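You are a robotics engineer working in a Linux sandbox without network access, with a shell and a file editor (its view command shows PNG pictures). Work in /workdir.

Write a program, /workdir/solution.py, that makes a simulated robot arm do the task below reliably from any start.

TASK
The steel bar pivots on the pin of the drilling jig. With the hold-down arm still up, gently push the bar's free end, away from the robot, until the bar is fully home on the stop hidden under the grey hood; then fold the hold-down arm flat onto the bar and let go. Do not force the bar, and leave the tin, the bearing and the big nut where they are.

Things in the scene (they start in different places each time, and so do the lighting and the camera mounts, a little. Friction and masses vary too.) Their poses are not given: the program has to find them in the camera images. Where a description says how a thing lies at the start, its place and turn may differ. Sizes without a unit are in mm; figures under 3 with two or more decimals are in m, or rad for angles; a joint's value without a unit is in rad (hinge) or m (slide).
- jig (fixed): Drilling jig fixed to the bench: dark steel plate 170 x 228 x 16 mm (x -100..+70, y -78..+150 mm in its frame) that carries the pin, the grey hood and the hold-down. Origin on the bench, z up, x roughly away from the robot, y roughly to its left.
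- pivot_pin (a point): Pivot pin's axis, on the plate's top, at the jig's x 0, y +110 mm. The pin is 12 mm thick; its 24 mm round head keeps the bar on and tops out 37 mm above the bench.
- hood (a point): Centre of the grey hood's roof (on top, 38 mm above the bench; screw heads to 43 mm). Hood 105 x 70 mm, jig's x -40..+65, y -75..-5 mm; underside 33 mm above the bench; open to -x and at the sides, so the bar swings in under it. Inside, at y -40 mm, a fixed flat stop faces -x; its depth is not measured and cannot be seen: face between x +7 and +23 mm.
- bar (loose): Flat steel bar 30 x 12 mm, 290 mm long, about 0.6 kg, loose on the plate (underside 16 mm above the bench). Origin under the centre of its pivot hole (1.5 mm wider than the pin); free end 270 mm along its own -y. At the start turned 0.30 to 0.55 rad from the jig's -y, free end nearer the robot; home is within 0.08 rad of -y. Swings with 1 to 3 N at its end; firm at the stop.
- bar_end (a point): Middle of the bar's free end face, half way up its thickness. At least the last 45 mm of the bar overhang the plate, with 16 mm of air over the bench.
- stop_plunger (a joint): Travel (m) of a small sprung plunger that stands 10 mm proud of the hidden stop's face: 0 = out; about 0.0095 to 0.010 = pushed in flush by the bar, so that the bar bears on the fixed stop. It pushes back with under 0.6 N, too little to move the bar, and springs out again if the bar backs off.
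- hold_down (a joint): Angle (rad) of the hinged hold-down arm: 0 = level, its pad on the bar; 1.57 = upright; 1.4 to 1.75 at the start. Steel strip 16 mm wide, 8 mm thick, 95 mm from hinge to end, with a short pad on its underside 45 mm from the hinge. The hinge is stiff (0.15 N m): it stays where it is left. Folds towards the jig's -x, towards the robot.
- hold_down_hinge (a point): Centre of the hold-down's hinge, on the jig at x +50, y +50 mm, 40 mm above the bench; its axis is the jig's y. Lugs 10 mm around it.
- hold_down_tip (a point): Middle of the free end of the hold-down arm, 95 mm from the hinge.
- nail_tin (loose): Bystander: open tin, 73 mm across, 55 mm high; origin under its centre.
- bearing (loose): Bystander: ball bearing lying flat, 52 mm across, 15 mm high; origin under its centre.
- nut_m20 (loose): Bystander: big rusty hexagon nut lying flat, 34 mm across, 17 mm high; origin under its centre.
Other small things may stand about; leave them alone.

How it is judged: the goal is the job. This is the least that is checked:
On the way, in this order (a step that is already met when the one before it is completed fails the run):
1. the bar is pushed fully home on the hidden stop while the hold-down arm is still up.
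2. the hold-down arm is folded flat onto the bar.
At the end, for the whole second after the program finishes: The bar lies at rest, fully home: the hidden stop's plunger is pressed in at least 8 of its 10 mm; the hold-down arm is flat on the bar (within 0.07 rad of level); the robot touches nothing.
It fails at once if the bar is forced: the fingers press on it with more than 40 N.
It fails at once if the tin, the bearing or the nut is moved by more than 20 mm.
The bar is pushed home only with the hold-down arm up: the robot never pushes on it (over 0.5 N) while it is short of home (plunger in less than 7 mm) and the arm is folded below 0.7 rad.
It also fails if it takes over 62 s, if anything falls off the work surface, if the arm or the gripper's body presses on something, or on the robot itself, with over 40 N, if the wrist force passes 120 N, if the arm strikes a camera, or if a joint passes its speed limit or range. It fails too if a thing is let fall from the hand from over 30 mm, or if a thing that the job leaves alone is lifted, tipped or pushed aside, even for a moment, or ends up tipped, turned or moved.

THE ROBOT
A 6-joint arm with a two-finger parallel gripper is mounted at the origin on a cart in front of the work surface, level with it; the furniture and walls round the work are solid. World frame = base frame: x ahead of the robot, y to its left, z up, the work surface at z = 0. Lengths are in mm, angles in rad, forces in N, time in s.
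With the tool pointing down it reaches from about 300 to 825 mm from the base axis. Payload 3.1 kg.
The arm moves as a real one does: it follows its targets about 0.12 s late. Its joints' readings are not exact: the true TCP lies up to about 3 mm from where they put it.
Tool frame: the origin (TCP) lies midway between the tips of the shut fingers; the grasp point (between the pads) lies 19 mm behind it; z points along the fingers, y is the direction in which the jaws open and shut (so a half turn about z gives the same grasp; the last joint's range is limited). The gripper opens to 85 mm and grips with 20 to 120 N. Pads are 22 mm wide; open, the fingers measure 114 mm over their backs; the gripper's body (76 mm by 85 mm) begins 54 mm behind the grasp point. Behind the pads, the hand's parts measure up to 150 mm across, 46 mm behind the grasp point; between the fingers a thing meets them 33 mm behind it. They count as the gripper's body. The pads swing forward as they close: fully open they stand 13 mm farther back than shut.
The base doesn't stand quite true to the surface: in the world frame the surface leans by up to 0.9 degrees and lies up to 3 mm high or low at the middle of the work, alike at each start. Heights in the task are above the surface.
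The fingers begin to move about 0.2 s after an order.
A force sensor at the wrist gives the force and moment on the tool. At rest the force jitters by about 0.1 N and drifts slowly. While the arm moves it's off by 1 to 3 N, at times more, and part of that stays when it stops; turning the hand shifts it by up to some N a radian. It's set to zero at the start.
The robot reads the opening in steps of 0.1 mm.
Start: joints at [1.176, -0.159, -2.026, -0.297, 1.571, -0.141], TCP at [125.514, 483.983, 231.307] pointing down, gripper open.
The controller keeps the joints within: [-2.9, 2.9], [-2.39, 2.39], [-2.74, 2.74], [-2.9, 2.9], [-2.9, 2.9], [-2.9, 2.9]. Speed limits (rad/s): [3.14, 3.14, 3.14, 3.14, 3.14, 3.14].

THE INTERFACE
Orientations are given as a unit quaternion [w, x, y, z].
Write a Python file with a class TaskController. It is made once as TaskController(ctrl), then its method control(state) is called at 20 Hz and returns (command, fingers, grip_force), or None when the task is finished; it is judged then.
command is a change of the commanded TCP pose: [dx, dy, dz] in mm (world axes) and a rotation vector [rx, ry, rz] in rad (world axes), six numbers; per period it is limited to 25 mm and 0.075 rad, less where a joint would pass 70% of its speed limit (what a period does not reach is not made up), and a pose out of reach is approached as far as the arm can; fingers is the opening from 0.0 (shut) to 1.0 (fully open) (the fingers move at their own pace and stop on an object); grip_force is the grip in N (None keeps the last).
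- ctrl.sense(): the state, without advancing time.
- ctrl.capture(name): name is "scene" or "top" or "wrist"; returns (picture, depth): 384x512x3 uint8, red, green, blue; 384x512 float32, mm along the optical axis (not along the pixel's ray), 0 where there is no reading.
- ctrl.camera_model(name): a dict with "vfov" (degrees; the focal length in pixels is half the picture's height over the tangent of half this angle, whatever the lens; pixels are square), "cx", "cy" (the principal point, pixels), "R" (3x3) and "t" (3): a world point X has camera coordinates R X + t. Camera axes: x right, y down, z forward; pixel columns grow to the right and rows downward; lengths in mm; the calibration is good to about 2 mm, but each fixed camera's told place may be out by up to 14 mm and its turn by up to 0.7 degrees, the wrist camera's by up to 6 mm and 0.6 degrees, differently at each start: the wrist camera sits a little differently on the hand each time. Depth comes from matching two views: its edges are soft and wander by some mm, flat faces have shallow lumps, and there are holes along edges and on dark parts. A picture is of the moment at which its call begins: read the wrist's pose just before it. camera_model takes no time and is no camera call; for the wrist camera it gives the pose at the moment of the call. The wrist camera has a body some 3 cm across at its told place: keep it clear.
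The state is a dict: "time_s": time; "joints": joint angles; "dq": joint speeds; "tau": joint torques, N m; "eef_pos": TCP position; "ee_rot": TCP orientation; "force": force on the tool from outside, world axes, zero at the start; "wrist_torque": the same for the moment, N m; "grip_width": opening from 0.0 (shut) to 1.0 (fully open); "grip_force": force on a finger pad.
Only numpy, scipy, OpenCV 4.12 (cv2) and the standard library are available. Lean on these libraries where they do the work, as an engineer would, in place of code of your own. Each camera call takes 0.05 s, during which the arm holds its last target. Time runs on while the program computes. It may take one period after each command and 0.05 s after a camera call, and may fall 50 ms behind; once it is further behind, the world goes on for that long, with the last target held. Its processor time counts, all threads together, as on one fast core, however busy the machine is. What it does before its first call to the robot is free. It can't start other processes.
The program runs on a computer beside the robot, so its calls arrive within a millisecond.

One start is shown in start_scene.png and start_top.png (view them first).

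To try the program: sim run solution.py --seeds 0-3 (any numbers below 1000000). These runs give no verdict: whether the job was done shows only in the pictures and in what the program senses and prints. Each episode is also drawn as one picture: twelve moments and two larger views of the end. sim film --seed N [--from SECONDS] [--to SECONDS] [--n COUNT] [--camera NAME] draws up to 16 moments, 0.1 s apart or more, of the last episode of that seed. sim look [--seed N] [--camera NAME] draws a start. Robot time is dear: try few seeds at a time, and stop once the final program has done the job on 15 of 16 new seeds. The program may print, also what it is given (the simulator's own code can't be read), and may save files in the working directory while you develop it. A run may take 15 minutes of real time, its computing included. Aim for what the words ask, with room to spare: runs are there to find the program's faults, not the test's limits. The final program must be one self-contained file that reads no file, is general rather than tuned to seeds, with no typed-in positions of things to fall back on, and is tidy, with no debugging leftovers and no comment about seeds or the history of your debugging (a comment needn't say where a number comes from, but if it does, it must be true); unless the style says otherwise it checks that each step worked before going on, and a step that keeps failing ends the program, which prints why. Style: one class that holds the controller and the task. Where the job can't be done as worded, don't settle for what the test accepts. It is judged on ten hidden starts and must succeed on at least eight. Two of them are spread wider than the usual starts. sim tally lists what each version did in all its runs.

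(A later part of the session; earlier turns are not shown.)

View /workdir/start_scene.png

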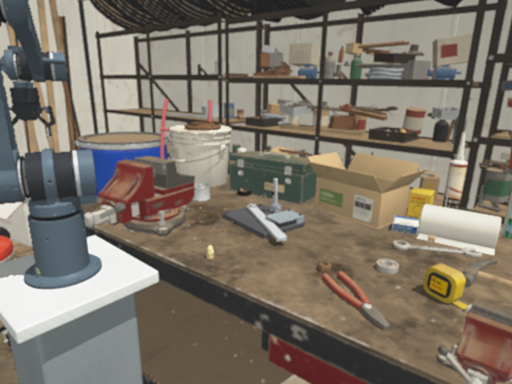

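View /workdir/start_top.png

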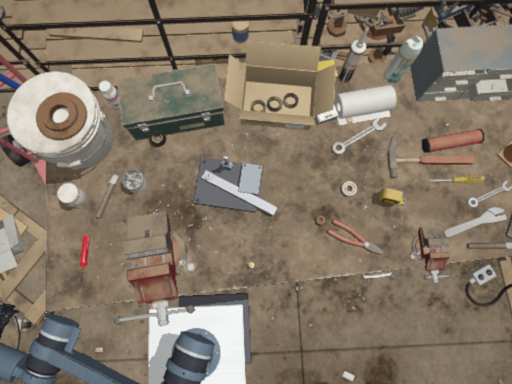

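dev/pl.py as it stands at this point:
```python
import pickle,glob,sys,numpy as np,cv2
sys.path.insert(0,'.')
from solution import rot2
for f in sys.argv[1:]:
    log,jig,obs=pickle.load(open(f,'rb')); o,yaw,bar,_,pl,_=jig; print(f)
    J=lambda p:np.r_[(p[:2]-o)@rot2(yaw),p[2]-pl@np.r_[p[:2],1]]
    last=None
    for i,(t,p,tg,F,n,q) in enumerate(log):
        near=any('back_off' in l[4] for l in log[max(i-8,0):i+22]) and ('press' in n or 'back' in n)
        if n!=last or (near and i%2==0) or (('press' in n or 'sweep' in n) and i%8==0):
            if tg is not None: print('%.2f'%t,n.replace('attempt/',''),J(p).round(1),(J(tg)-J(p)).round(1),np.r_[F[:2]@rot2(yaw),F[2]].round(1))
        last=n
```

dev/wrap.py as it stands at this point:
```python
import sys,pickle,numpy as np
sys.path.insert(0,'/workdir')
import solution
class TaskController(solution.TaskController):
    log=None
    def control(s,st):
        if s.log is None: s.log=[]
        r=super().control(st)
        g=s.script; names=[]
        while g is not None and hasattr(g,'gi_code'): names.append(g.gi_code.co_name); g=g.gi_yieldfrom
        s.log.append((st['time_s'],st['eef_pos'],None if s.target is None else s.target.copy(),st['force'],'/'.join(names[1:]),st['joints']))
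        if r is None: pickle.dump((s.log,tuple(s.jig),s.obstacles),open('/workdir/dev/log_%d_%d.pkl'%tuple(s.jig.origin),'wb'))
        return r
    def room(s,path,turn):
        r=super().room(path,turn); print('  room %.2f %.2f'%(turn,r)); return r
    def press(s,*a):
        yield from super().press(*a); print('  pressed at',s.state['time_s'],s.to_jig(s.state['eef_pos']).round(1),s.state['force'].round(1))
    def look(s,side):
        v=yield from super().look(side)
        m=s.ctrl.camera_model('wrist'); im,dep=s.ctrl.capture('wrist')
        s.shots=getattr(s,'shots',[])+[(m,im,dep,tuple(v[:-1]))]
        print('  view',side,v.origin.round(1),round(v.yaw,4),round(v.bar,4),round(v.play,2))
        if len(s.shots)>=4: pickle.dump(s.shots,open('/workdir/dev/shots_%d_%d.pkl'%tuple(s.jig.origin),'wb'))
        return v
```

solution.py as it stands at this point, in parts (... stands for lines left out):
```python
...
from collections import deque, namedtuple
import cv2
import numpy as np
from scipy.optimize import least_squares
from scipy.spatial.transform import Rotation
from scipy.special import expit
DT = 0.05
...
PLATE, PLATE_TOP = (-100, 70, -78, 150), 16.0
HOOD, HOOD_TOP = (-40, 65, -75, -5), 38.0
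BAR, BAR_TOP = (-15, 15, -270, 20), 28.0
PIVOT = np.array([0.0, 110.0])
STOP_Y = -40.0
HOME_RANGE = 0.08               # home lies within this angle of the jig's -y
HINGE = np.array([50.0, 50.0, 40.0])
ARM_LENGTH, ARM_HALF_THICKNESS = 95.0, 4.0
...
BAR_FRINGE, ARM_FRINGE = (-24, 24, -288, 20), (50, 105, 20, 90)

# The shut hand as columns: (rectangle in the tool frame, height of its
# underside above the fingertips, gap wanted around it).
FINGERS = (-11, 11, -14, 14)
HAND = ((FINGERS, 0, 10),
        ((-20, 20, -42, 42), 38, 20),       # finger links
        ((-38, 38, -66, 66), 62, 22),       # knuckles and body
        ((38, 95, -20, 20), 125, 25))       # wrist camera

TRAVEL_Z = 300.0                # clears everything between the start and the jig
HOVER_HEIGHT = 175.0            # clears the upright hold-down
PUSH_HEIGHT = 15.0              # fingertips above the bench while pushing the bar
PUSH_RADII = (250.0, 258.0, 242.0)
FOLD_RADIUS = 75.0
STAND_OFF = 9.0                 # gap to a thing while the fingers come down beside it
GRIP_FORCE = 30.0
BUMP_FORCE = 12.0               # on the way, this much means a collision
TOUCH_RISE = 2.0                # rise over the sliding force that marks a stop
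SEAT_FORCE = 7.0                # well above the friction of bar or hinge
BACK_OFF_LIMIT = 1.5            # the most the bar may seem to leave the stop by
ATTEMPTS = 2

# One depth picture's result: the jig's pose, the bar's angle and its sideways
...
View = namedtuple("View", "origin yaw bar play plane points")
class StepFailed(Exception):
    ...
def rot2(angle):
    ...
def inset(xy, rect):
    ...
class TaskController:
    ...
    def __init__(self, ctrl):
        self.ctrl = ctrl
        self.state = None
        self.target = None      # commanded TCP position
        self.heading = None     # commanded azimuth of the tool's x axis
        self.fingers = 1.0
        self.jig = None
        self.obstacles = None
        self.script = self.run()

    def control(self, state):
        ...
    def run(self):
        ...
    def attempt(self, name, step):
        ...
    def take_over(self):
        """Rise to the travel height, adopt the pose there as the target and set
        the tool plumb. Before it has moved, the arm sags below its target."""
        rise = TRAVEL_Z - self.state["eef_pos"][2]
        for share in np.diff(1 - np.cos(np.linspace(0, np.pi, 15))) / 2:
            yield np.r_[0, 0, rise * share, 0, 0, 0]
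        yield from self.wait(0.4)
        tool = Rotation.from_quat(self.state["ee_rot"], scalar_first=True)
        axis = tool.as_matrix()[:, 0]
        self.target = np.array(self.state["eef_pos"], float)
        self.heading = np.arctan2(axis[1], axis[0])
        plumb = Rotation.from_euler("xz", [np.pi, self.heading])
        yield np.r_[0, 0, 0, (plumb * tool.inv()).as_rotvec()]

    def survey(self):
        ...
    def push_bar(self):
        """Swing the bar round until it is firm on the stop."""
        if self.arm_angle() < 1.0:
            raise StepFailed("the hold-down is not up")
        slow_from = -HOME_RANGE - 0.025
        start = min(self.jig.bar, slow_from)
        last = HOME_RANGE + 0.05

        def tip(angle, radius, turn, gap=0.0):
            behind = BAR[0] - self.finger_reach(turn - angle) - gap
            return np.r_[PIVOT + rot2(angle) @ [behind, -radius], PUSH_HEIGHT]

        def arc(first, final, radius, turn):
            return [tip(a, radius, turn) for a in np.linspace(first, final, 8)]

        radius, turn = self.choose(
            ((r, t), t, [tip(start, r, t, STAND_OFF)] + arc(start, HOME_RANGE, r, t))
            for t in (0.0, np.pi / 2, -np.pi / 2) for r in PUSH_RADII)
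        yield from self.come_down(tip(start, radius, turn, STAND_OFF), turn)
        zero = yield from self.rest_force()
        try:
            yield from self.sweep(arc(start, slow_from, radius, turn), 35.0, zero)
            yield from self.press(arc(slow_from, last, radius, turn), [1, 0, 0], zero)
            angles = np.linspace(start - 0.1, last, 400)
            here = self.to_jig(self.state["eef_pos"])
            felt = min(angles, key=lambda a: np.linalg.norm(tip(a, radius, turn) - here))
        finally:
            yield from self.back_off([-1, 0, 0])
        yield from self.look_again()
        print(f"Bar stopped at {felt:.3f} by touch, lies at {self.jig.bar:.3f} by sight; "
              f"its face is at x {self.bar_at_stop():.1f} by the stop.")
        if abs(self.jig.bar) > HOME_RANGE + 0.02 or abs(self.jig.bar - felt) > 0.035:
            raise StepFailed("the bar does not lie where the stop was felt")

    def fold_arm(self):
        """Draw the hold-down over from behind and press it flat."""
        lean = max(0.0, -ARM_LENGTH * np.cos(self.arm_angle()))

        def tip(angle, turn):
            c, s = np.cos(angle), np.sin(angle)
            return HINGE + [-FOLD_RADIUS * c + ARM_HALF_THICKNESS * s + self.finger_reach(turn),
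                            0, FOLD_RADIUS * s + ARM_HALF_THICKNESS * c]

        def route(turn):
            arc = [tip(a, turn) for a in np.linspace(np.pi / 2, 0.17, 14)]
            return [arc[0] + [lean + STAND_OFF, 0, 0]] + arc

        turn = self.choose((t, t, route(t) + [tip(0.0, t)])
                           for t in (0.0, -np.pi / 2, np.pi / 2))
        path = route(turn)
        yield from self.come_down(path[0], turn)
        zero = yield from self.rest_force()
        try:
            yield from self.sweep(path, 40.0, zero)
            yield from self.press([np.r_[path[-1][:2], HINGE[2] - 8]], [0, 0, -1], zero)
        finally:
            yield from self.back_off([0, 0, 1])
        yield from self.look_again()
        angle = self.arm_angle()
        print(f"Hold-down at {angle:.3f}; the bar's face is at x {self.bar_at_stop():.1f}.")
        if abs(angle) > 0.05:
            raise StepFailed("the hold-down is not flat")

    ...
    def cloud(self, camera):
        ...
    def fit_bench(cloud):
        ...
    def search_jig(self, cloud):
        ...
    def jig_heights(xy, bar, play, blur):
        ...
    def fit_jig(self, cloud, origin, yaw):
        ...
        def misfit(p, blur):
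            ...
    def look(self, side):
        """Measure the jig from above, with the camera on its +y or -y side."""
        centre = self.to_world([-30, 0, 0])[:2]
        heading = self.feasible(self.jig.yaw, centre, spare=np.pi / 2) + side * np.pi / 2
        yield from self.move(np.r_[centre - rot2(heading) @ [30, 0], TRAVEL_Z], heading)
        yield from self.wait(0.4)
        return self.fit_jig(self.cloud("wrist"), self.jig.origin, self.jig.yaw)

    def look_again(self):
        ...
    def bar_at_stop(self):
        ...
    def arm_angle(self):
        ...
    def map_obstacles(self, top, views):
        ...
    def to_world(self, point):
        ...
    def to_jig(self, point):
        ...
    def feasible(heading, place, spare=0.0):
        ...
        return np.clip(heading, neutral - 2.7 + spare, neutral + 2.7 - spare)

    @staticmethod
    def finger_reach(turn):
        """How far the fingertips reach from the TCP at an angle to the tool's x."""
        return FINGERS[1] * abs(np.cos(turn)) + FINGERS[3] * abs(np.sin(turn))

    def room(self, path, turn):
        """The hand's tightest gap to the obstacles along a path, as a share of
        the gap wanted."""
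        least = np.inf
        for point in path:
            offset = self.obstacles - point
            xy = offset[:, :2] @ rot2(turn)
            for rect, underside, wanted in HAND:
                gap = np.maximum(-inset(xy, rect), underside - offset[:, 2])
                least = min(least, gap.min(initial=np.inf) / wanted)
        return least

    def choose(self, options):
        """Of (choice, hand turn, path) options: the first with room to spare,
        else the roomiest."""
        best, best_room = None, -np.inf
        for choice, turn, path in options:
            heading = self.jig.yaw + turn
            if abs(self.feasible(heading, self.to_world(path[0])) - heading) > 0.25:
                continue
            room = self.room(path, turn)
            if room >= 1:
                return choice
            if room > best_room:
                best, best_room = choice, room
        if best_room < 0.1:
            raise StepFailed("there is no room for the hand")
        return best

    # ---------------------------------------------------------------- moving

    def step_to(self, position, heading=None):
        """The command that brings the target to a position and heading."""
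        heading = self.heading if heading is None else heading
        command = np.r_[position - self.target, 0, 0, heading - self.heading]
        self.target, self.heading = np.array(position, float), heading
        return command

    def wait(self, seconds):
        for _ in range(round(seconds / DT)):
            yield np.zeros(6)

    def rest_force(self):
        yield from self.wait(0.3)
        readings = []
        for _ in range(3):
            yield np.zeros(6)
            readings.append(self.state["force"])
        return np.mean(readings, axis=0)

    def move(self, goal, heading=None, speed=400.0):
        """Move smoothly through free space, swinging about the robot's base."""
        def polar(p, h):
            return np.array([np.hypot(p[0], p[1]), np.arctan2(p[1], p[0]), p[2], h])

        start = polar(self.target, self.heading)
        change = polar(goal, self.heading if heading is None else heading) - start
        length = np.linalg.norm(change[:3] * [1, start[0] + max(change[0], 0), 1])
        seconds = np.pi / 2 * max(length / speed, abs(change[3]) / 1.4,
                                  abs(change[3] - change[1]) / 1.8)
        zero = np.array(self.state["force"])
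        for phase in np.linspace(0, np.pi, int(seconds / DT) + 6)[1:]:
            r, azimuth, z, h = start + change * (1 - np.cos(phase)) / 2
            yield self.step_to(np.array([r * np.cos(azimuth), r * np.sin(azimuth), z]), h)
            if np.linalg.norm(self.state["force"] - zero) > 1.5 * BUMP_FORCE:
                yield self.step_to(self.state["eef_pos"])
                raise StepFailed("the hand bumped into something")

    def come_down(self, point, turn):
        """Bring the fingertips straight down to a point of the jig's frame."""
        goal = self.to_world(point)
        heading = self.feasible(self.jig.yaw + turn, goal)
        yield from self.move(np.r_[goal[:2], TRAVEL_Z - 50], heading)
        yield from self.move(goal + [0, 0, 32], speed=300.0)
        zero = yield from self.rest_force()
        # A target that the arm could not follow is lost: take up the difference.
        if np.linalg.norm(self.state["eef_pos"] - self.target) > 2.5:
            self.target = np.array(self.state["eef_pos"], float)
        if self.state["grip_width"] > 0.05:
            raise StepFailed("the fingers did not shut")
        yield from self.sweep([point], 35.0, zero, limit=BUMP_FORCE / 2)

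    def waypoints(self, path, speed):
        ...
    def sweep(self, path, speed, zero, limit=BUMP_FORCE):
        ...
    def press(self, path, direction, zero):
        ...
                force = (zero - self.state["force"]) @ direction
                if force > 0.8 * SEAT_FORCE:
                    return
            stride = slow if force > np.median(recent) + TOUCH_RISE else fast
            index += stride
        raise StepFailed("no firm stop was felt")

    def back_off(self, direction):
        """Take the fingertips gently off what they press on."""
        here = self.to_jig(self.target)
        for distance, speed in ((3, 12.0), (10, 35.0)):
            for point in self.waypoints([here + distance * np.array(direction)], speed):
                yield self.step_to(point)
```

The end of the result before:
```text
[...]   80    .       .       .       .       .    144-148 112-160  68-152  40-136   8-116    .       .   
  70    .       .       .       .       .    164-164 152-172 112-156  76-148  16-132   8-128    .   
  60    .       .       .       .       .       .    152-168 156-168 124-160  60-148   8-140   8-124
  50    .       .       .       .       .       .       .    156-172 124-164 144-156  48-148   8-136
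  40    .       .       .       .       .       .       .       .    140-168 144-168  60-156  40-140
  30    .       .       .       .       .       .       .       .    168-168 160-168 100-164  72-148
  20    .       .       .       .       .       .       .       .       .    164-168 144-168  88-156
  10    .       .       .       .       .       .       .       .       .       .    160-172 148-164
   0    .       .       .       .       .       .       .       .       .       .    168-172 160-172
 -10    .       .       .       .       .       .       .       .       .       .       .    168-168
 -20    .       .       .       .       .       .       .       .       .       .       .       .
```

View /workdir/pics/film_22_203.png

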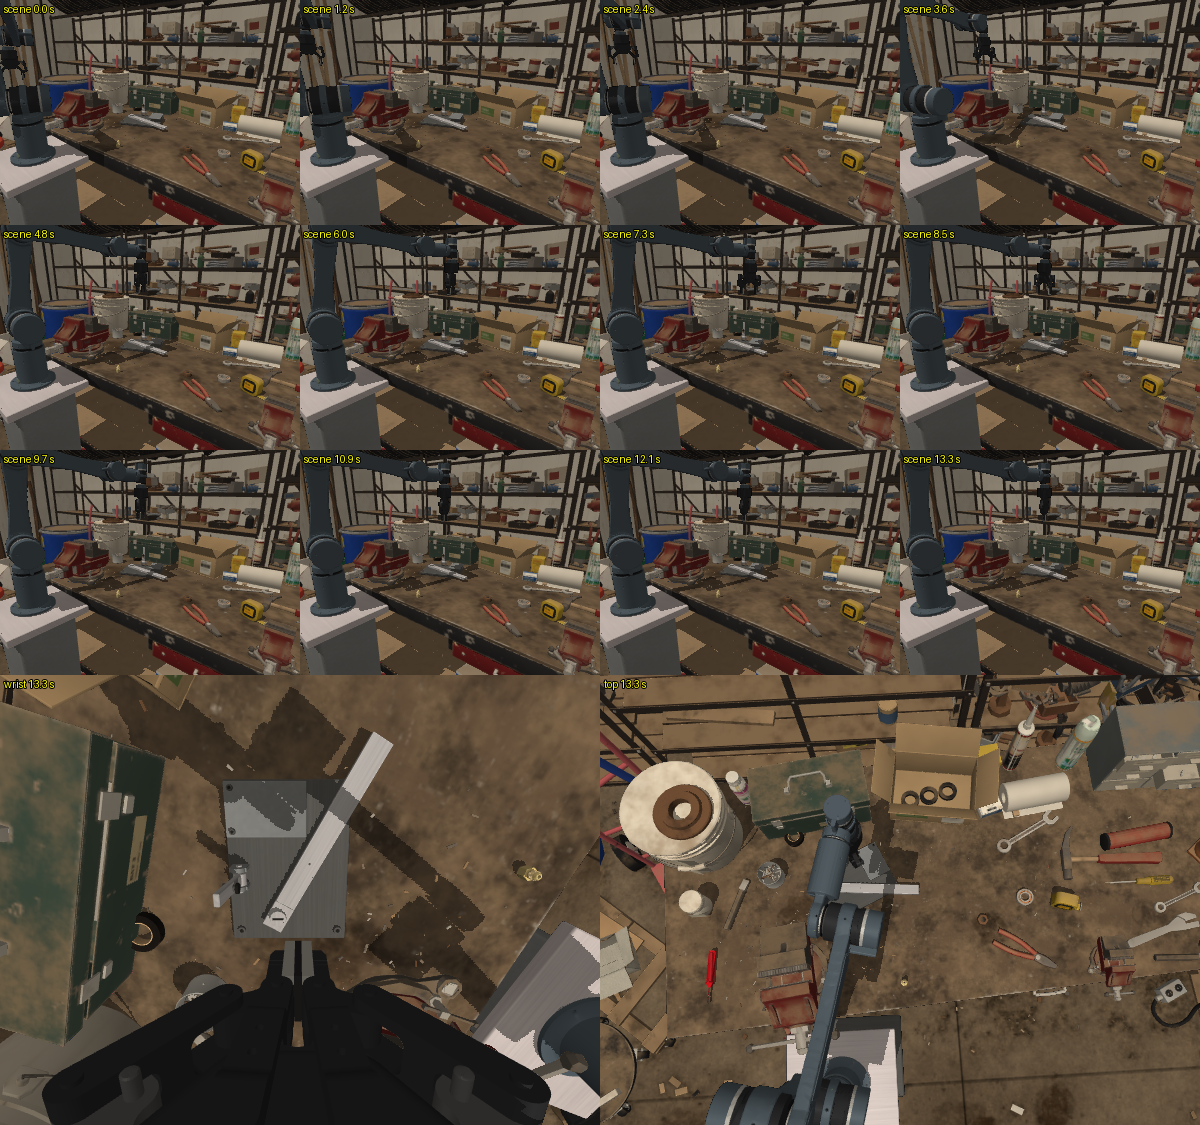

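```bash
cd /workdir; python3 - <<'E'
s=open('solution.py').read()
def rep(a,b):
    global s
    assert s.count(a)==1,a
    s=s.replace(a,b)
rep('''        ((-38, 38, -66, 66), 62, 22),       # knuckles and body
''','''        ((-22, 22, -66, 66), 60, 22),       # knuckles
        ((-38, 38, -43, 43), 70, 22),       # body
''')
rep('''PUSH_RADII = (250.0, 258.0, 242.0)
''','''PUSH_RADII = (250.0, 258.0, 242.0)
PUSH_LEANS = (0.0, 0.28)        # leaning back keeps the hand off things behind the jig
PUSH_RETREAT = 35.0             # the fingers leave the bar by this much before rising
TURNS = (0.0, np.pi / 2, -np.pi / 2)    # the tool's x axis from the jig's
''')
rep('''        self.fingers = 1.0
''','''        self.lean = 0.0         # commanded lean of the hand towards the jig's -x
        self.fingers = 1.0
''')
rep('''        radius, turn = self.choose(
            ((r, t), t, [tip(start, r, t, STAND_OFF)] + arc(start, HOME_RANGE, r, t))
            for t in (0.0, np.pi / 2, -np.pi / 2) for r in PUSH_RADII)
        yield from self.come_down(tip(start, radius, turn, STAND_OFF), turn)
''','''        def route(radius, turn):
            ends = tip(start, radius, turn, STAND_OFF), tip(HOME_RANGE, radius, turn, PUSH_RETREAT)
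            shafts = [p + [0, 0, z] for p in ends for z in (0, 40, 80, 120)]
            return shafts + arc(start, HOME_RANGE, radius, turn)

        radius, turn, lean = self.choose(
            ((r, t, lean), t, lean, route(r, t))
            for lean in PUSH_LEANS for t in TURNS for r in PUSH_RADII)
        yield from self.come_down(tip(start, radius, turn, STAND_OFF), turn, lean)
''')
rep("self.back_off([-1, 0, 0])","self.back_off([-1, 0, 0], PUSH_RETREAT)")
rep("self.back_off([0, 0, 1])","self.back_off([0, 0, 1], 10.0)")
rep("        lean = max(0.0, -ARM","        overhang = max(0.0, -ARM")
rep("[lean + STAND_OFF","[overhang + STAND_OFF")
rep('''        turn = self.choose((t, t, route(t) + [tip(0.0, t)])
                           for t in (0.0, -np.pi / 2, np.pi / 2))
''','''        turn = self.choose((t, t, 0.0, route(t) + [tip(0.0, t)]) for t in TURNS)
''')
rep("[30, 0], TRAVEL_Z], heading)","[30, 0], TRAVEL_Z], heading, 0.0)")
rep("def room(self, path, turn):","def room(self, path, turn, lean):")
rep('''        least = np.inf
        for point in path:
            offset = self.obstacles - point
            xy = offset[:, :2] @ rot2(turn)
''','''        axes = Rotation.from_euler("zy", [turn, -lean]).as_matrix()
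        least = np.inf
        for point in path:
            offset = (self.obstacles - point) @ axes
''')
rep("-inset(xy, rect), underside","-inset(offset, rect), underside")
rep('''"""Of (choice, hand turn, path) options: the first with room to spare,
        else the roomiest."""''','''"""Of (choice, hand turn, hand lean, path) options: the first with room
        to spare, else the roomiest."""''')
rep("for choice, turn, path in","for choice, turn, lean, path in")
rep("self.room(path, turn)","self.room(path, turn, lean)")
rep('''    def step_to(self, position, heading=None):
        """The command that brings the target to a position and heading."""
        heading = self.heading if heading is None else heading
        command = np.r_[position - self.target, 0, 0, heading - self.heading]
        self.target, self.heading = np.array(position, float), heading
        return command
''','''    def attitude(self):
        """The commanded orientation of the tool."""
        yaw = self.jig.yaw
        return Rotation.from_euler("xz", [np.pi, self.heading]) if self.lean == 0 else (
            Rotation.from_rotvec(self.lean * np.array([np.sin(yaw), -np.cos(yaw), 0]))
            * Rotation.from_euler("xz", [np.pi, self.heading]))

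    def step_to(self, position, angles=None):
        """The command that brings the target to a position and (heading, lean)."""
        shift, before = position - self.target, self.attitude()
        self.target = np.array(position, float)
        if angles is not None:
            self.heading, self.lean = angles
        return np.r_[shift, (self.attitude() * before.inv()).as_rotvec()]
''')
rep('''        yaw = self.jig.yaw
        return Rotation.from_euler("xz", [np.pi, self.heading]) if self.lean == 0 else (
            Rotation.from_rotvec(self.lean * np.array([np.sin(yaw), -np.cos(yaw), 0]))
            * Rotation.from_euler("xz", [np.pi, self.heading]))
''','''        axis = np.r_[rot2(self.jig.yaw) @ [0, -1], 0]
        return (Rotation.from_rotvec(self.lean * axis)
                * Rotation.from_euler("xz", [np.pi, self.heading]))
''')
rep('''        plumb = Rotation.from_euler("xz", [np.pi, self.heading])
        yield np.r_[0, 0, 0, (plumb * tool.inv()).as_rotvec()]''','''        yield np.r_[0, 0, 0, (self.attitude() * tool.inv()).as_rotvec()]''')
rep('''goal, heading=None, speed=400.0):''','''goal, angles=None, speed=400.0):''')
rep('''        """Move smoothly through free space, swinging about the robot's base."""
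        def polar(p, h):
            return np.array([np.hypot(p[0], p[1]), np.arctan2(p[1], p[0]), p[2], h])

        start = polar(self.target, self.heading)
        change = polar(goal, self.heading if heading is None else heading) - start
''','''        """Move smoothly through free space to a position and (heading, lean),
        swinging about the robot's base."""
        def polar(p):
            return np.hypot(p[0], p[1]), np.arctan2(p[1], p[0]), p[2]

        start = np.r_[polar(self.target), self.heading, self.lean]
        change = np.r_[polar(goal), start[3:] if angles is None else angles] - start
''')
rep('''abs(change[3] - change[1]) / 1.8)''','''abs(change[3] - change[1]) / 1.8, abs(change[4]) / 0.5)''')
rep('''            r, azimuth, z, h = start + change * (1 - np.cos(phase)) / 2
            yield self.step_to(np.array([r * np.cos(azimuth), r * np.sin(azimuth), z]), h)''','''            r, azimuth, z, *now = start + change * (1 - np.cos(phase)) / 2
            yield self.step_to(np.array([r * np.cos(azimuth), r * np.sin(azimuth), z]), now)''')
rep("TRAVEL_Z], heading, 0.0)","TRAVEL_Z], (heading, 0.0))")
rep("def come_down(self, point, turn):","def come_down(self, point, turn, lean=0.0):")
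rep("TRAVEL_Z - 50], heading)","TRAVEL_Z - 50], (heading, lean))")
rep("def back_off(self, direction):","def back_off(self, direction, length):")
rep("((3, 12.0), (10, 35.0))","((3, 12.0), (length, 50.0))")
rep("abs(change[3]) / 1.4","abs(change[3]) / 1.3")
open('solution.py','w').write(s)
w=open('dev/wrap.py').read()
w=w.replace("def room(s,path,turn)","def room(s,path,turn,lean)").replace("room(path,turn); print('  room %.2f %.2f'%(turn,r))","room(path,turn,lean); print('  room %.2f %.2f: %.2f'%(turn,lean,r))")
w=w.replace("s.state['force'].round(1))","s.state['force'].round(1),s.state['joints'].round(2))")
open('dev/wrap.py','w').write(w)
E
rm dev/log_*; sim run dev/wrap.py --seeds 203; sim film --seed 203 --from 14 --to 29 --n 12
```

```text
seed 203: ran (44.03 s, 0.53 s of it while the program computed)
  peaks (forces smoothed over 0.04 s; joint_speed as a share of its limit): {'wrist_N': 14.38, 'joint_speed': 0.43}
  printed:
      view 1 [633.3 -86.5] 0.4463 -0.5173 -0.62
      view -1 [633.2 -88.2] 0.4526 -0.5267 -0.18
    Jig at [633.3 -87.3] turned 0.449; bar at -0.522; hold-down at 1.63.
      room 0.00 0.00: -0.53
      room 0.00 0.00: -0.69
      room 0.00 0.00: -0.22
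      room 1.57 0.00: 0.20
      room 1.57 0.00: 0.02
      room 1.57 0.00: 0.38
      room -1.57 0.00: 0.14
      room -1.57 0.00: -0.02
      room -1.57 0.00: 0.30
      room 0.00 0.28: 0.43
      room 0.00 0.28: 0.25
      room 0.00 0.28: 0.51
      room 1.57 0.28: 1.29
      pressed at 25.775 [ -31.4 -139.7   15.2] [-10.8   2.6   5.8] [-0.5   0.75 -1.73 -1.07  1.8  -2.51]
      view 1 [633.2 -86.3] 0.4467 -0.011 -0.94
    Bar stopped at -0.009 by touch, lies at -0.011 by sight; its face is at x 12.4 by the stop.
      room 0.00 0.00: 1.95
      pressed at 39.025 [-12.5  48.9  47.5] [-10.3   1.2  10.6] [-0.2   0.46 -1.94 -0.84  1.57 -0.64]
      view -1 [633.  -87.9] 0.4508 -0.017 -0.51
    Hold-down at -0.017; the bar's face is at x 11.9.
    Done: the bar is home and the hold-down is flat on it.
seed 203 drawn, picture: /workdir/pics/film_24_203.png
1 run
picture: /workdir/pics/part_0_203.png
```

View /workdir/pics/part_0_203.png

```bash
cd /workdir; python3 dev/pl.py dev/log_633* | grep push_bar; cat solution.py; awk 'length>100' solution.py
```

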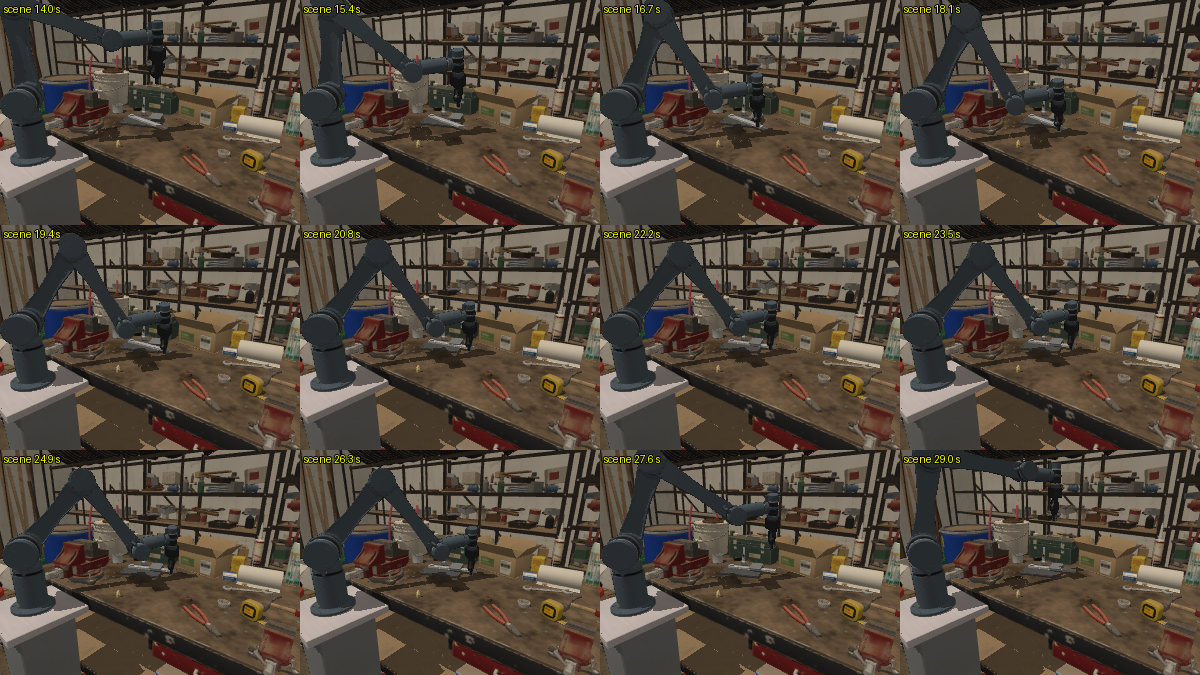

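```text
10.41 push_bar/come_down/move [-24.1  53.5 307.1] [-0.5 -0.2 -0.5] [ 0.1 -0.  -0.1]
15.93 push_bar/come_down/rest_force/wait [-160.3  -86.2   53.7] [-0.4  0.2 -6.7] [-0.5  0.1 -0.2]
16.23 push_bar/come_down/rest_force [-160.2  -86.1   48.2] [-0.5  0.2 -1.2] [0.4 0.  0.2]
16.38 push_bar/come_down/sweep [-160.2  -85.9   47.8] [-0.5 -0.  -2.5] [0.2 0.  0.2]
16.77 push_bar/come_down/sweep [-160.3  -85.8   37.5] [-0.5 -0.1 -5.7] [ 0.5 -0.4  0.1]
17.18 push_bar/come_down/sweep [-160.6  -85.2   23.5] [-0.1 -0.8 -5.1] [0.4 0.2 0.5]
17.32 push_bar/rest_force/wait [-160.9  -84.7   18.1] [ 0.1 -1.2 -3.1] [ 0.4 -0.2  0.1]
17.62 push_bar/rest_force [-160.9  -84.7   14.4] [ 0.2 -1.3  0.6] [ 0.3  0.4 -0.2]
17.77 push_bar/sweep [-160.5  -85.4   15. ] [ 1.3 -1.5 -0. ] [ 0.3 -0.1  0.1]
17.98 push_bar/sweep [-158.5  -89.2   16.2] [ 5.3 -1.1 -1.2] [0.3 0.2 0.1]
18.38 push_bar/sweep [-146.2  -95.7   15.7] [ 4.3 -2.7 -0.7] [-0.9  0.   0.5]
18.77 push_bar/sweep [-134.3 -102.8   15.4] [ 4.2 -3.  -0.4] [-0.5  0.2  1.1]
19.18 push_bar/sweep [-122.3 -109.7   15.3] [ 4.4 -2.9 -0.3] [-0.1  0.8  0.5]
19.57 push_bar/sweep [-110.1 -116.2   15.2] [ 4.6 -2.6 -0.2] [ 0.1  0.  -0. ]
19.98 push_bar/sweep [ -97.4 -122.    15.3] [ 4.7 -2.1 -0.3] [-0.4  0.6  0.2]
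20.38 push_bar/sweep [ -84.4 -127.1   15.4] [ 4.8 -1.8 -0.4] [-0.1  0.9  0. ]
20.77 push_bar/sweep [ -71.1 -131.4   15.4] [ 4.9 -1.5 -0.4] [0.1 0.5 0.1]
21.12 push_bar/press/press [ -59.4 -134.4   15.3] [ 3.3 -1.1 -0.3] [-0.5  0.7  0. ]
21.18 push_bar/press/press [ -57.7 -134.8   15.4] [ 2.  -0.7 -0.4] [-0.5  0.4 -0.1]
21.57 push_bar/press/press [ -53.9 -135.8   15.4] [ 0.6 -0.3 -0.4] [-0.5  0.6 -0.1]
21.98 push_bar/press/press [ -51.6 -136.2   15.4] [ 0.5 -0.3 -0.4] [-0.4  0.5  0. ]
22.38 push_bar/press/press [ -49.2 -136.7   15.4] [ 0.5 -0.3 -0.4] [-0.3  0.5  0.2]
22.77 push_bar/press/press [ -46.9 -137.2   15.4] [ 0.5 -0.3 -0.4] [-0.6  0.8  0.2]
23.18 push_bar/press/press [ -44.5 -137.6   15.4] [ 0.5 -0.3 -0.4] [-0.7  0.7 -0.1]
23.57 push_bar/press/press [ -42.1 -138.    15.4] [ 0.5 -0.3 -0.4] [-0.5  1.   0. ]
23.98 push_bar/press/press [ -39.8 -138.4   15.4] [ 0.5 -0.3 -0.4] [-0.8  0.9 -0.1]
24.38 push_bar/press/press [ -37.4 -138.7   15.4] [ 0.5 -0.2 -0.4] [-0.8  1.  -0. ]
24.77 push_bar/press/press [ -35.  -139.1   15.4] [ 0.5 -0.2 -0.4] [-0.5  0.9 -0.1]
24.88 push_bar/press/press [ -34.4 -139.1   15.4] [ 0.5 -0.2 -0.4] [-0.7  0.8 -0.2]
24.98 push_bar/press/press [ -33.8 -139.2   15.4] [ 0.5 -0.2 -0.4] [-0.7  0.9 -0.2]
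25.07 push_bar/press/press [ -33.2 -139.3   15.4] [ 0.5 -0.2 -0.4] [-0.5  0.9 -0. ]
25.18 push_bar/press/press [ -32.6 -139.4   15.4] [ 0.5 -0.2 -0.4] [-0.4  0.9  0.1]
25.27 push_bar/press/press [ -32.1 -139.5   15.4] [ 0.5 -0.2 -0.4] [-0.5  1.  -0. ]
25.38 push_bar/press/press [ -31.7 -139.5   15.3] [ 0.5 -0.2 -0.3] [-3.6  3.2  2.1]
25.48 push_bar/press/press/wait [ -31.4 -139.6   15.3] [ 0.4 -0.2 -0.3] [-7.3  5.8  4.7]
25.57 push_bar/press/press/wait [ -31.4 -139.6   15.2] [ 0.4 -0.1 -0.2] [-8.4  6.9  5.6]
25.68 push_bar/press/press/wait [ -31.4 -139.7   15.2] [ 0.4 -0.1 -0.2] [-8.6  7.2  5.8]
25.77 push_bar/back_off [ -31.4 -139.7   15.2] [-0.1 -0.1 -0.2] [-8.6  7.   5.8]
25.88 push_bar/back_off [ -31.4 -139.6   15.2] [-1.1 -0.1 -0.2] [-8.6  7.   5.7]
25.98 push_bar/back_off [ -31.4 -139.6   15.2] [-2.1 -0.1 -0.2] [-8.6  7.1  5.8]
26.07 push_bar/back_off [ -31.4 -139.7   15.2] [-5.1 -0.1 -0.2] [-8.6  7.   5.8]
26.18 push_bar/back_off [ -31.6 -139.6   15.2] [-9.8 -0.2 -0.2] [-4.4  2.4  4.3]
26.27 push_bar/back_off [ -35.9 -138.    11.8] [-10.5  -1.8   3.2] [-0.2  0.3 -1.2]
26.38 push_bar/back_off [ -41.6 -138.4   12.3] [-9.7 -1.3  2.7] [ 0.1 -0.2  0.2]
26.48 push_bar/back_off [ -47.2 -139.1   13.6] [-9.  -0.7  1.4] [ 0.3 -0.4  0.5]
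26.57 push_bar/back_off [ -52.5 -139.4   14.4] [-8.6 -0.3  0.6] [ 0.9  0.5 -0. ]
26.68 push_bar/back_off [ -57.7 -139.7   15. ] [-8.3 -0.1  0. ] [ 0.5 -0.2 -0.1]
26.73 push_bar/look_again/move [ -60.2 -139.7   15.1] [-5.8 -0.   1.2] [-0.2 -0.1 -0.1]
27.57 push_bar/look_again/look/look/move [ -66.4 -138.5  166.5] [ 0.7 -0.7  9.2] [ 0.3 -0.3  0.9]
28.68 push_bar/look_again/look/look/wait [-26.5 -28.1 301.7] [-3.5 -1.9  3.8] [ 0.4  1.2 -0.2]
"""Push the jig's bar home on its hidden stop, then fold the hold-down onto it.

The jig is found in the top camera's depth and measured with the wrist camera.
Both pushes are made with the shut fingertips and end on force; each is then
checked in a fresh wrist picture. Units: mm, rad, N, s. "Jig coordinates" are
x and y in the jig's frame and the height above the bench.
"""
from collections import deque, namedtuple

import cv2
import numpy as np
from scipy.optimize import least_squares
from scipy.spatial.transform import Rotation
from scipy.special import expit

DT = 0.05

# The jig. Rectangles are (x0, x1, y0, y1); the bar's is in the bar's own frame.
PLATE, PLATE_TOP = (-100, 70, -78, 150), 16.0
HOOD, HOOD_TOP = (-40, 65, -75, -5), 38.0
BAR, BAR_TOP = (-15, 15, -270, 20), 28.0
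PIVOT = np.array([0.0, 110.0])
STOP_Y = -40.0
HOME_RANGE = 0.08               # home lies within this angle of the jig's -y
HINGE = np.array([50.0, 50.0, 40.0])
ARM_LENGTH, ARM_HALF_THICKNESS = 95.0, 4.0
# Where the soft depth edges of the bar and of the upright hold-down show up.
BAR_FRINGE, ARM_FRINGE = (-24, 24, -288, 20), (50, 105, 20, 90)

# The shut hand as columns: (rectangle in the tool frame, height of its
# underside above the fingertips, gap wanted around it).
FINGERS = (-11, 11, -14, 14)
HAND = ((FINGERS, 0, 10),
        ((-20, 20, -42, 42), 38, 20),       # finger links
        ((-22, 22, -66, 66), 60, 22),       # knuckles
        ((-38, 38, -43, 43), 70, 22),       # body
        ((38, 95, -20, 20), 125, 25))       # wrist camera

TRAVEL_Z = 300.0                # clears everything between the start and the jig
HOVER_HEIGHT = 175.0            # clears the upright hold-down
PUSH_HEIGHT = 15.0              # fingertips above the bench while pushing the bar
PUSH_RADII = (250.0, 258.0, 242.0)
PUSH_LEANS = (0.0, 0.28)        # leaning back keeps the hand off things behind the jig
PUSH_RETREAT = 35.0             # the fingers leave the bar by this much before rising
TURNS = (0.0, np.pi / 2, -np.pi / 2)    # the tool's x axis from the jig's
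FOLD_RADIUS = 75.0
STAND_OFF = 9.0                 # gap to a thing while the fingers come down beside it
GRIP_FORCE = 30.0
BUMP_FORCE = 12.0               # on the way, this much means a collision
TOUCH_RISE = 2.0                # rise over the sliding force that marks a stop
SEAT_FORCE = 7.0                # well above the friction of bar or hinge
BACK_OFF_LIMIT = 1.5            # the most the bar may seem to leave the stop by
ATTEMPTS = 2

# One depth picture's result: the jig's pose, the bar's angle and its sideways
# play on the pin, the bench's plane, and the cloud in jig coordinates.
View = namedtuple("View", "origin yaw bar play plane points")


class StepFailed(Exception):
    """A step did not work; the message says why."""


def rot2(angle):
    c, s = np.cos(angle), np.sin(angle)
    return np.array([[c, -s], [s, c]])


def inset(xy, rect):
    """How far each point lies inside a rectangle (negative outside)."""
    x, y = xy[..., 0], xy[..., 1]
    return np.minimum(np.minimum(x - rect[0], rect[1] - x),
                      np.minimum(y - rect[2], rect[3] - y))


class TaskController:
    """The task is a generator that yields one command per control period."""

    def __init__(self, ctrl):
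        self.ctrl = ctrl
        self.state = None
        self.target = None      # commanded TCP position
        self.heading = None     # commanded azimuth of the tool's x axis
        self.lean = 0.0         # commanded lean of the hand towards the jig's -x
        self.fingers = 1.0
        self.jig = None
        self.obstacles = None
        self.script = self.run()

    def control(self, state):
        self.state = state
        command = next(self.script, None)
        return None if command is None else (command, self.fingers, GRIP_FORCE)

    # ------------------------------------------------------------------ task

    def run(self):
        try:
            yield from self.survey()
            yield from self.attempt("pushing the bar home", self.push_bar)
            home = self.bar_at_stop()
            yield from self.attempt("folding the hold-down", self.fold_arm)
            if self.bar_at_stop() < home - BACK_OFF_LIMIT:
                raise StepFailed("the bar has come off the stop")
            print("Done: the bar is home and the hold-down is flat on it.")
        except StepFailed as error:
            print(f"Giving up: {error}.")

    def attempt(self, name, step):
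        for _ in range(ATTEMPTS):
            try:
                yield from step()
                return
            except StepFailed as error:
                print(f"Trouble {name}: {error}.")
            yield from self.look_again()
        raise StepFailed(f"{name} failed {ATTEMPTS} times")

    def take_over(self):
        """Rise to the travel height, adopt the pose there as the target and set
        the tool plumb. Before it has moved, the arm sags below its target."""
        rise = TRAVEL_Z - self.state["eef_pos"][2]
        for share in np.diff(1 - np.cos(np.linspace(0, np.pi, 15))) / 2:
            yield np.r_[0, 0, rise * share, 0, 0, 0]
        yield from self.wait(0.4)
        tool = Rotation.from_quat(self.state["ee_rot"], scalar_first=True)
        axis = tool.as_matrix()[:, 0]
        self.target = np.array(self.state["eef_pos"], float)
        self.heading = np.arctan2(axis[1], axis[0])
        yield np.r_[0, 0, 0, (self.attitude() * tool.inv()).as_rotvec()]

    def survey(self):
        """Measure the jig from two hand turns half a turn apart: the wrist
        camera's mounting error is opposite in the two and drops out of the mean."""
        cloud = self.cloud("top")
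        top = self.jig = self.fit_jig(cloud, *self.search_jig(cloud))
        yield from self.take_over()
        views = []
        for side in (1, -1):
            views.append((yield from self.look(side)))
        a, b = views
        if np.linalg.norm(a.origin - b.origin) > 30 or abs(a.bar - b.bar) > 0.04:
            raise StepFailed("the two wrist views of the jig disagree")
        self.jig = View(*[(p + q) / 2 for p, q in zip(a[:-1], b[:-1])], b.points)
        self.fingers = 0.0
        self.map_obstacles(top, views)
        print(f"Jig at {self.jig.origin.round(1)} turned {self.jig.yaw:.3f}; "
              f"bar at {self.jig.bar:.3f}; hold-down at {self.arm_angle():.2f}.")

    def push_bar(self):
        """Swing the bar round until it is firm on the stop."""
        if self.arm_angle() < 1.0:
            raise StepFailed("the hold-down is not up")
        slow_from = -HOME_RANGE - 0.025
        start = min(self.jig.bar, slow_from)
        last = HOME_RANGE + 0.05

        def tip(angle, radius, turn, gap=0.0):
            behind = BAR[0] - self.finger_reach(turn - angle) - gap
            return np.r_[PIVOT + rot2(angle) @ [behind, -radius], PUSH_HEIGHT]

        def arc(first, final, radius, turn):
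            return [tip(a, radius, turn) for a in np.linspace(first, final, 8)]

        def route(radius, turn):
            ends = tip(start, radius, turn, STAND_OFF), tip(HOME_RANGE, radius, turn, PUSH_RETREAT)
            shafts = [p + [0, 0, z] for p in ends for z in (0, 40, 80, 120)]
            return shafts + arc(start, HOME_RANGE, radius, turn)

        radius, turn, lean = self.choose(
            ((r, t, lean), t, lean, route(r, t))
            for lean in PUSH_LEANS for t in TURNS for r in PUSH_RADII)
        yield from self.come_down(tip(start, radius, turn, STAND_OFF), turn, lean)
        zero = yield from self.rest_force()
        try:
            yield from self.sweep(arc(start, slow_from, radius, turn), 35.0, zero)
            yield from self.press(arc(slow_from, last, radius, turn), [1, 0, 0], zero)
            angles = np.linspace(start - 0.1, last, 400)
            here = self.to_jig(self.state["eef_pos"])
            felt = min(angles, key=lambda a: np.linalg.norm(tip(a, radius, turn) - here))
        finally:
            yield from self.back_off([-1, 0, 0], PUSH_RETREAT)
        yield from self.look_again()
        print(f"Bar stopped at {felt:.3f} by touch, lies at {self.jig.bar:.3f} by sight; "
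              f"its face is at x {self.bar_at_stop():.1f} by the stop.")
        if abs(self.jig.bar) > HOME_RANGE + 0.02 or abs(self.jig.bar - felt) > 0.035:
            raise StepFailed("the bar does not lie where the stop was felt")

    def fold_arm(self):
        """Draw the hold-down over from behind and press it flat."""
        overhang = max(0.0, -ARM_LENGTH * np.cos(self.arm_angle()))

        def tip(angle, turn):
            c, s = np.cos(angle), np.sin(angle)
            return HINGE + [-FOLD_RADIUS * c + ARM_HALF_THICKNESS * s + self.finger_reach(turn),
                            0, FOLD_RADIUS * s + ARM_HALF_THICKNESS * c]

        def route(turn):
            arc = [tip(a, turn) for a in np.linspace(np.pi / 2, 0.17, 14)]
            return [arc[0] + [overhang + STAND_OFF, 0, 0]] + arc

        turn = self.choose((t, t, 0.0, route(t) + [tip(0.0, t)]) for t in TURNS)
        path = route(turn)
        yield from self.come_down(path[0], turn)
        zero = yield from self.rest_force()
        try:
            yield from self.sweep(path, 40.0, zero)
            yield from self.press([np.r_[path[-1][:2], HINGE[2] - 8]], [0, 0, -1], zero)
        finally:
            yield from self.back_off([0, 0, 1], 10.0)
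        yield from self.look_again()
        angle = self.arm_angle()
        print(f"Hold-down at {angle:.3f}; the bar's face is at x {self.bar_at_stop():.1f}.")
        if abs(angle) > 0.05:
            raise StepFailed("the hold-down is not flat")

    # ---------------------------------------------------------------- seeing

    def cloud(self, camera):
        """A camera's depth picture as world points, without the robot's own hand."""
        model = self.ctrl.camera_model(camera)
        depth = self.ctrl.capture(camera)[1]
        hand = ((depth > 0) & (depth < 190)).astype(np.uint8)
        v, u = np.nonzero((depth > 0) & (cv2.dilate(hand, np.ones((15, 15))) == 0))
        focal = depth.shape[0] / 2 / np.tan(np.radians(model["vfov"]) / 2)
        rays = np.c_[(u - model["cx"]) / focal, (v - model["cy"]) / focal, np.ones(len(u))]
        return (rays * depth[v, u, None] - model["t"]) @ model["R"]

    @staticmethod
    def fit_bench(cloud):
        """The bench as z = a x + b y + c; returns (a, b, c)."""
        z, design = cloud[::7, 2], np.c_[cloud[::7, :2], np.ones(len(cloud[::7]))]
        counts, edges = np.histogram(z, np.arange(-40, 41, 4))
        plane = np.array([0, 0, edges[counts.argmax()] + 2.0])
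        for tolerance in (10, 7, 5, 4, 3):
            near = np.abs(z - design @ plane) < tolerance
            plane = np.linalg.lstsq(design[near], z[near], rcond=None)[0]
        return plane

    def search_jig(self, cloud):
        """Match plate and hood to a height map of the bench; returns (origin, yaw)."""
        cell, half, region = 5.0, 40, (150, 1000, -650, 550)
        cloud = cloud[inset(cloud, region) > 0]
        plane = self.fit_bench(cloud)
        height = np.clip(cloud[:, 2] - cloud[:, :2] @ plane[:2] - plane[2], -10, 50)
        bins = [np.arange(lo, hi + 1, cell) for lo, hi in (region[:2], region[2:])]
        total = np.histogram2d(cloud[:, 0], cloud[:, 1], bins, weights=height)[0]
        count = np.histogram2d(cloud[:, 0], cloud[:, 1], bins)[0]
        heights = (total / np.maximum(count, 1)).astype(np.float32)
        grid = np.moveaxis(np.mgrid[-half:half + 1, -half:half + 1], 0, -1) * cell
        matches = []
        for yaw in np.arange(-1.0, 1.01, 0.06):
            xy = grid @ rot2(yaw)
            template = self.jig_heights(xy, -0.42, 0.0, 2.0).astype(np.float32)
            mask = (inset(xy, PLATE) > -25).astype(np.float32)
            cost = cv2.matchTemplate(heights, template, cv2.TM_SQDIFF, mask=mask)
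            lowest, _, (col, row), _ = cv2.minMaxLoc(cost)
            matches.append((lowest / mask.sum(), row, col, yaw))
        _, row, col, yaw = min(matches)
        return np.array([bins[0][row + half], bins[1][col + half]]) + cell / 2, yaw

    @staticmethod
    def jig_heights(xy, bar, play, blur):
        """Height of plate, bar and hood over points of the jig's frame."""
        height = PLATE_TOP * expit(inset(xy, PLATE) / blur)
        on_bar = (xy - PIVOT) @ rot2(bar) - [play, 0]
        height += (BAR_TOP - height) * expit(inset(on_bar, BAR) / blur)
        return height + (HOOD_TOP - height) * expit(inset(xy, HOOD) / blur)

    def fit_jig(self, cloud, origin, yaw):
        """Fit the jig's pose and the bar's angle to a cloud, from a rough pose."""
        plane = self.fit_bench(cloud[np.linalg.norm(cloud[:, :2] - origin, axis=1) < 320])
        height = cloud[:, 2] - cloud[:, :2] @ plane[:2] - plane[2]
        near = inset((cloud[:, :2] - origin) @ rot2(yaw), (-190, 100, -190, 180)) > 0
        used = np.flatnonzero(near & (height > -10) & (height < 50))
        if len(used) < 1500:
            raise StepFailed("too few depth readings around the jig")
        used = used[::max(1, len(used) // 9000)]
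        xy, seen = cloud[used, :2], height[used]

        def misfit(p, blur):
            return self.jig_heights((xy - p[:2]) @ rot2(p[2]), p[3], p[4], blur) - seen

        pose = min((np.r_[origin, yaw, bar, 0] for bar in np.arange(-0.8, 0.2, 0.05)),
                   key=lambda p: np.abs(misfit(p, 5.0)).sum())
        for blur in (5.0, 1.5):
            pose = least_squares(misfit, pose, args=(blur,), x_scale=[1, 1, 0.01, 0.01, 1],
                                 loss="soft_l1", f_scale=3.0, xtol=1e-6, ftol=1e-4).x
        points = np.c_[(cloud[:, :2] - pose[:2]) @ rot2(pose[2]), height]
        on_jig = inset(points[used], PLATE) > 0
        if on_jig.sum() < 500 or np.median(np.abs(misfit(pose, 1.5)[on_jig])) > 4.5:
            raise StepFailed("nothing in the picture fits the jig's shape")
        return View(pose[:2], *pose[2:], plane, points)

    def look(self, side):
        """Measure the jig from above, with the camera on its +y or -y side."""
        centre = self.to_world([-30, 0, 0])[:2]
        heading = self.feasible(self.jig.yaw, centre, spare=np.pi / 2) + side * np.pi / 2
        yield from self.move(np.r_[centre - rot2(heading) @ [30, 0], TRAVEL_Z], (heading, 0.0))
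        yield from self.wait(0.4)
        return self.fit_jig(self.cloud("wrist"), self.jig.origin, self.jig.yaw)

    def look_again(self):
        """Rise clear and see how bar and hold-down lie now."""
        hover = self.to_world(np.r_[self.to_jig(self.target)[:2], HOVER_HEIGHT])
        if hover[2] > self.target[2]:
            yield from self.move(hover)
        view = yield from self.look(1 if self.heading > self.jig.yaw + 0.5 else -1)
        self.jig = self.jig._replace(bar=view.bar, play=view.play, points=view.points)

    def bar_at_stop(self):
        """The x of the bar's leading face at the stop, in the latest view."""
        return BAR[1] + self.jig.play + (PIVOT[1] - STOP_Y) * np.tan(self.jig.bar)

    def arm_angle(self):
        """The hold-down's angle in the latest view, from the points near its free end."""
        x, y, z = (self.jig.points - HINGE).T
        radius = np.hypot(x, z)
        end = (np.abs(y) < 5) & (z > -6) & (radius > 75) & (radius < ARM_LENGTH + 5)
        if end.sum() < 12:
            raise StepFailed("the hold-down cannot be seen")
        angle = np.median(np.arctan2(z[end], -x[end]))
        return angle - ARM_HALF_THICKNESS * np.cos(angle) / np.median(radius[end])

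    def map_obstacles(self, top, views):
        """All that stands around the jig: tall things from the top camera,
        low ones from the wrist camera."""
        points = np.vstack([top.points[top.points[:, 2] > 40]]
                           + [v.points[(v.points[:, 2] > 6) & (v.points[:, 2] < 60)]
                              for v in views])
        own = ((inset(points, PLATE) > -15) | (inset(points, ARM_FRINGE) > 0)
               | (inset((points[:, :2] - PIVOT) @ rot2(self.jig.bar), BAR_FRINGE) > 0))
        cells = np.round(points[~own & (inset(points, PLATE) > -250)] / 4)
        self.obstacles = np.unique(cells, axis=0) * 4

    # -------------------------------------------------------------- planning

    def to_world(self, point):
        xy = self.jig.origin + rot2(self.jig.yaw) @ np.asarray(point)[:2]
        return np.r_[xy, point[2] + self.jig.plane @ np.r_[xy, 1]]

    def to_jig(self, point):
        return np.r_[(point[:2] - self.jig.origin) @ rot2(self.jig.yaw),
                     point[2] - self.jig.plane @ np.r_[point[:2], 1]]

    @staticmethod
    def feasible(heading, place, spare=0.0):
        """The nearest heading that keeps the last joint inside its range at a place."""
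        neutral = np.arctan2(place[1], place[0]) - 0.15
        return np.clip(heading, neutral - 2.7 + spare, neutral + 2.7 - spare)

    @staticmethod
    def finger_reach(turn):
        """How far the fingertips reach from the TCP at an angle to the tool's x."""
        return FINGERS[1] * abs(np.cos(turn)) + FINGERS[3] * abs(np.sin(turn))

    def room(self, path, turn, lean):
        """The hand's tightest gap to the obstacles along a path, as a share of
        the gap wanted."""
        axes = Rotation.from_euler("zy", [turn, -lean]).as_matrix()
        least = np.inf
        for point in path:
            offset = (self.obstacles - point) @ axes
            for rect, underside, wanted in HAND:
                gap = np.maximum(-inset(offset, rect), underside - offset[:, 2])
                least = min(least, gap.min(initial=np.inf) / wanted)
        return least

    def choose(self, options):
        """Of (choice, hand turn, hand lean, path) options: the first with room
        to spare, else the roomiest."""
        best, best_room = None, -np.inf
        for choice, turn, lean, path in options:
            heading = self.jig.yaw + turn
            if abs(self.feasible(heading, self.to_world(path[0])) - heading) > 0.25:
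                continue
            room = self.room(path, turn, lean)
            if room >= 1:
                return choice
            if room > best_room:
                best, best_room = choice, room
        if best_room < 0.1:
            raise StepFailed("there is no room for the hand")
        return best

    # ---------------------------------------------------------------- moving

    def attitude(self):
        """The commanded orientation of the tool."""
        axis = np.r_[rot2(self.jig.yaw) @ [0, -1], 0]
        return (Rotation.from_rotvec(self.lean * axis)
                * Rotation.from_euler("xz", [np.pi, self.heading]))

    def step_to(self, position, angles=None):
        """The command that brings the target to a position and (heading, lean)."""
        shift, before = position - self.target, self.attitude()
        self.target = np.array(position, float)
        if angles is not None:
            self.heading, self.lean = angles
        return np.r_[shift, (self.attitude() * before.inv()).as_rotvec()]

    def wait(self, seconds):
        for _ in range(round(seconds / DT)):
            yield np.zeros(6)

    def rest_force(self):
        yield from self.wait(0.3)
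        readings = []
        for _ in range(3):
            yield np.zeros(6)
            readings.append(self.state["force"])
        return np.mean(readings, axis=0)

    def move(self, goal, angles=None, speed=400.0):
        """Move smoothly through free space to a position and (heading, lean),
        swinging about the robot's base."""
        def polar(p):
            return np.hypot(p[0], p[1]), np.arctan2(p[1], p[0]), p[2]

        start = np.r_[polar(self.target), self.heading, self.lean]
        change = np.r_[polar(goal), start[3:] if angles is None else angles] - start
        length = np.linalg.norm(change[:3] * [1, start[0] + max(change[0], 0), 1])
        seconds = np.pi / 2 * max(length / speed, abs(change[3]) / 1.3,
                                  abs(change[3] - change[1]) / 1.8, abs(change[4]) / 0.5)
        zero = np.array(self.state["force"])
        for phase in np.linspace(0, np.pi, int(seconds / DT) + 6)[1:]:
            r, azimuth, z, *now = start + change * (1 - np.cos(phase)) / 2
            yield self.step_to(np.array([r * np.cos(azimuth), r * np.sin(azimuth), z]), now)
            if np.linalg.norm(self.state["force"] - zero) > 1.5 * BUMP_FORCE:
                yield self.step_to(self.state["eef_pos"])
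                raise StepFailed("the hand bumped into something")

    def come_down(self, point, turn, lean=0.0):
        """Bring the fingertips straight down to a point of the jig's frame."""
        goal = self.to_world(point)
        heading = self.feasible(self.jig.yaw + turn, goal)
        yield from self.move(np.r_[goal[:2], TRAVEL_Z - 50], (heading, lean))
        yield from self.move(goal + [0, 0, 32], speed=300.0)
        zero = yield from self.rest_force()
        # A target that the arm could not follow is lost: take up the difference.
        if np.linalg.norm(self.state["eef_pos"] - self.target) > 2.5:
            self.target = np.array(self.state["eef_pos"], float)
        if self.state["grip_width"] > 0.05:
            raise StepFailed("the fingers did not shut")
        yield from self.sweep([point], 35.0, zero, limit=BUMP_FORCE / 2)

    def waypoints(self, path, speed):
        """World targets, one per period, from the present one along a jig-frame path."""
        corners = np.array([self.target] + [self.to_world(p) for p in path])
        along = np.r_[0, np.cumsum(np.linalg.norm(np.diff(corners, axis=0), axis=1))]
        marks = np.linspace(0, along[-1], int(along[-1] / (speed * DT)) + 2)[1:]
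        return np.column_stack([np.interp(marks, along, c) for c in corners.T])

    def sweep(self, path, speed, zero, limit=BUMP_FORCE):
        """Follow a path on which only light forces are expected."""
        for point in self.waypoints(path, speed):
            yield self.step_to(point)
            if np.linalg.norm(self.state["force"] - zero) > limit:
                yield self.step_to(self.state["eef_pos"])
                raise StepFailed("the fingers met something firm too early")

    def press(self, path, direction, zero):
        """Creep along a path until something holds firm against SEAT_FORCE."""
        direction = np.r_[rot2(self.jig.yaw) @ direction[:2], direction[2]]
        recent = deque(maxlen=20)
        fast, slow = 3, 1
        points, index, stride = self.waypoints(path, 2.0), 0, fast
        while index < len(points):
            yield self.step_to(points[index])
            force = (zero - self.state["force"]) @ direction
            recent.append(force)
            if force > SEAT_FORCE:
                yield from self.wait(0.3)
                force = (zero - self.state["force"]) @ direction
                if force > 0.8 * SEAT_FORCE:
                    return
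            stride = slow if force > np.median(recent) + TOUCH_RISE else fast
            index += stride
        raise StepFailed("no firm stop was felt")

    def back_off(self, direction, length):
        """Take the fingertips gently off what they press on."""
        here = self.to_jig(self.target)
        for distance, speed in ((3, 12.0), (length, 50.0)):
            for point in self.waypoints([here + distance * np.array(direction)], speed):
                yield self.step_to(point)
```

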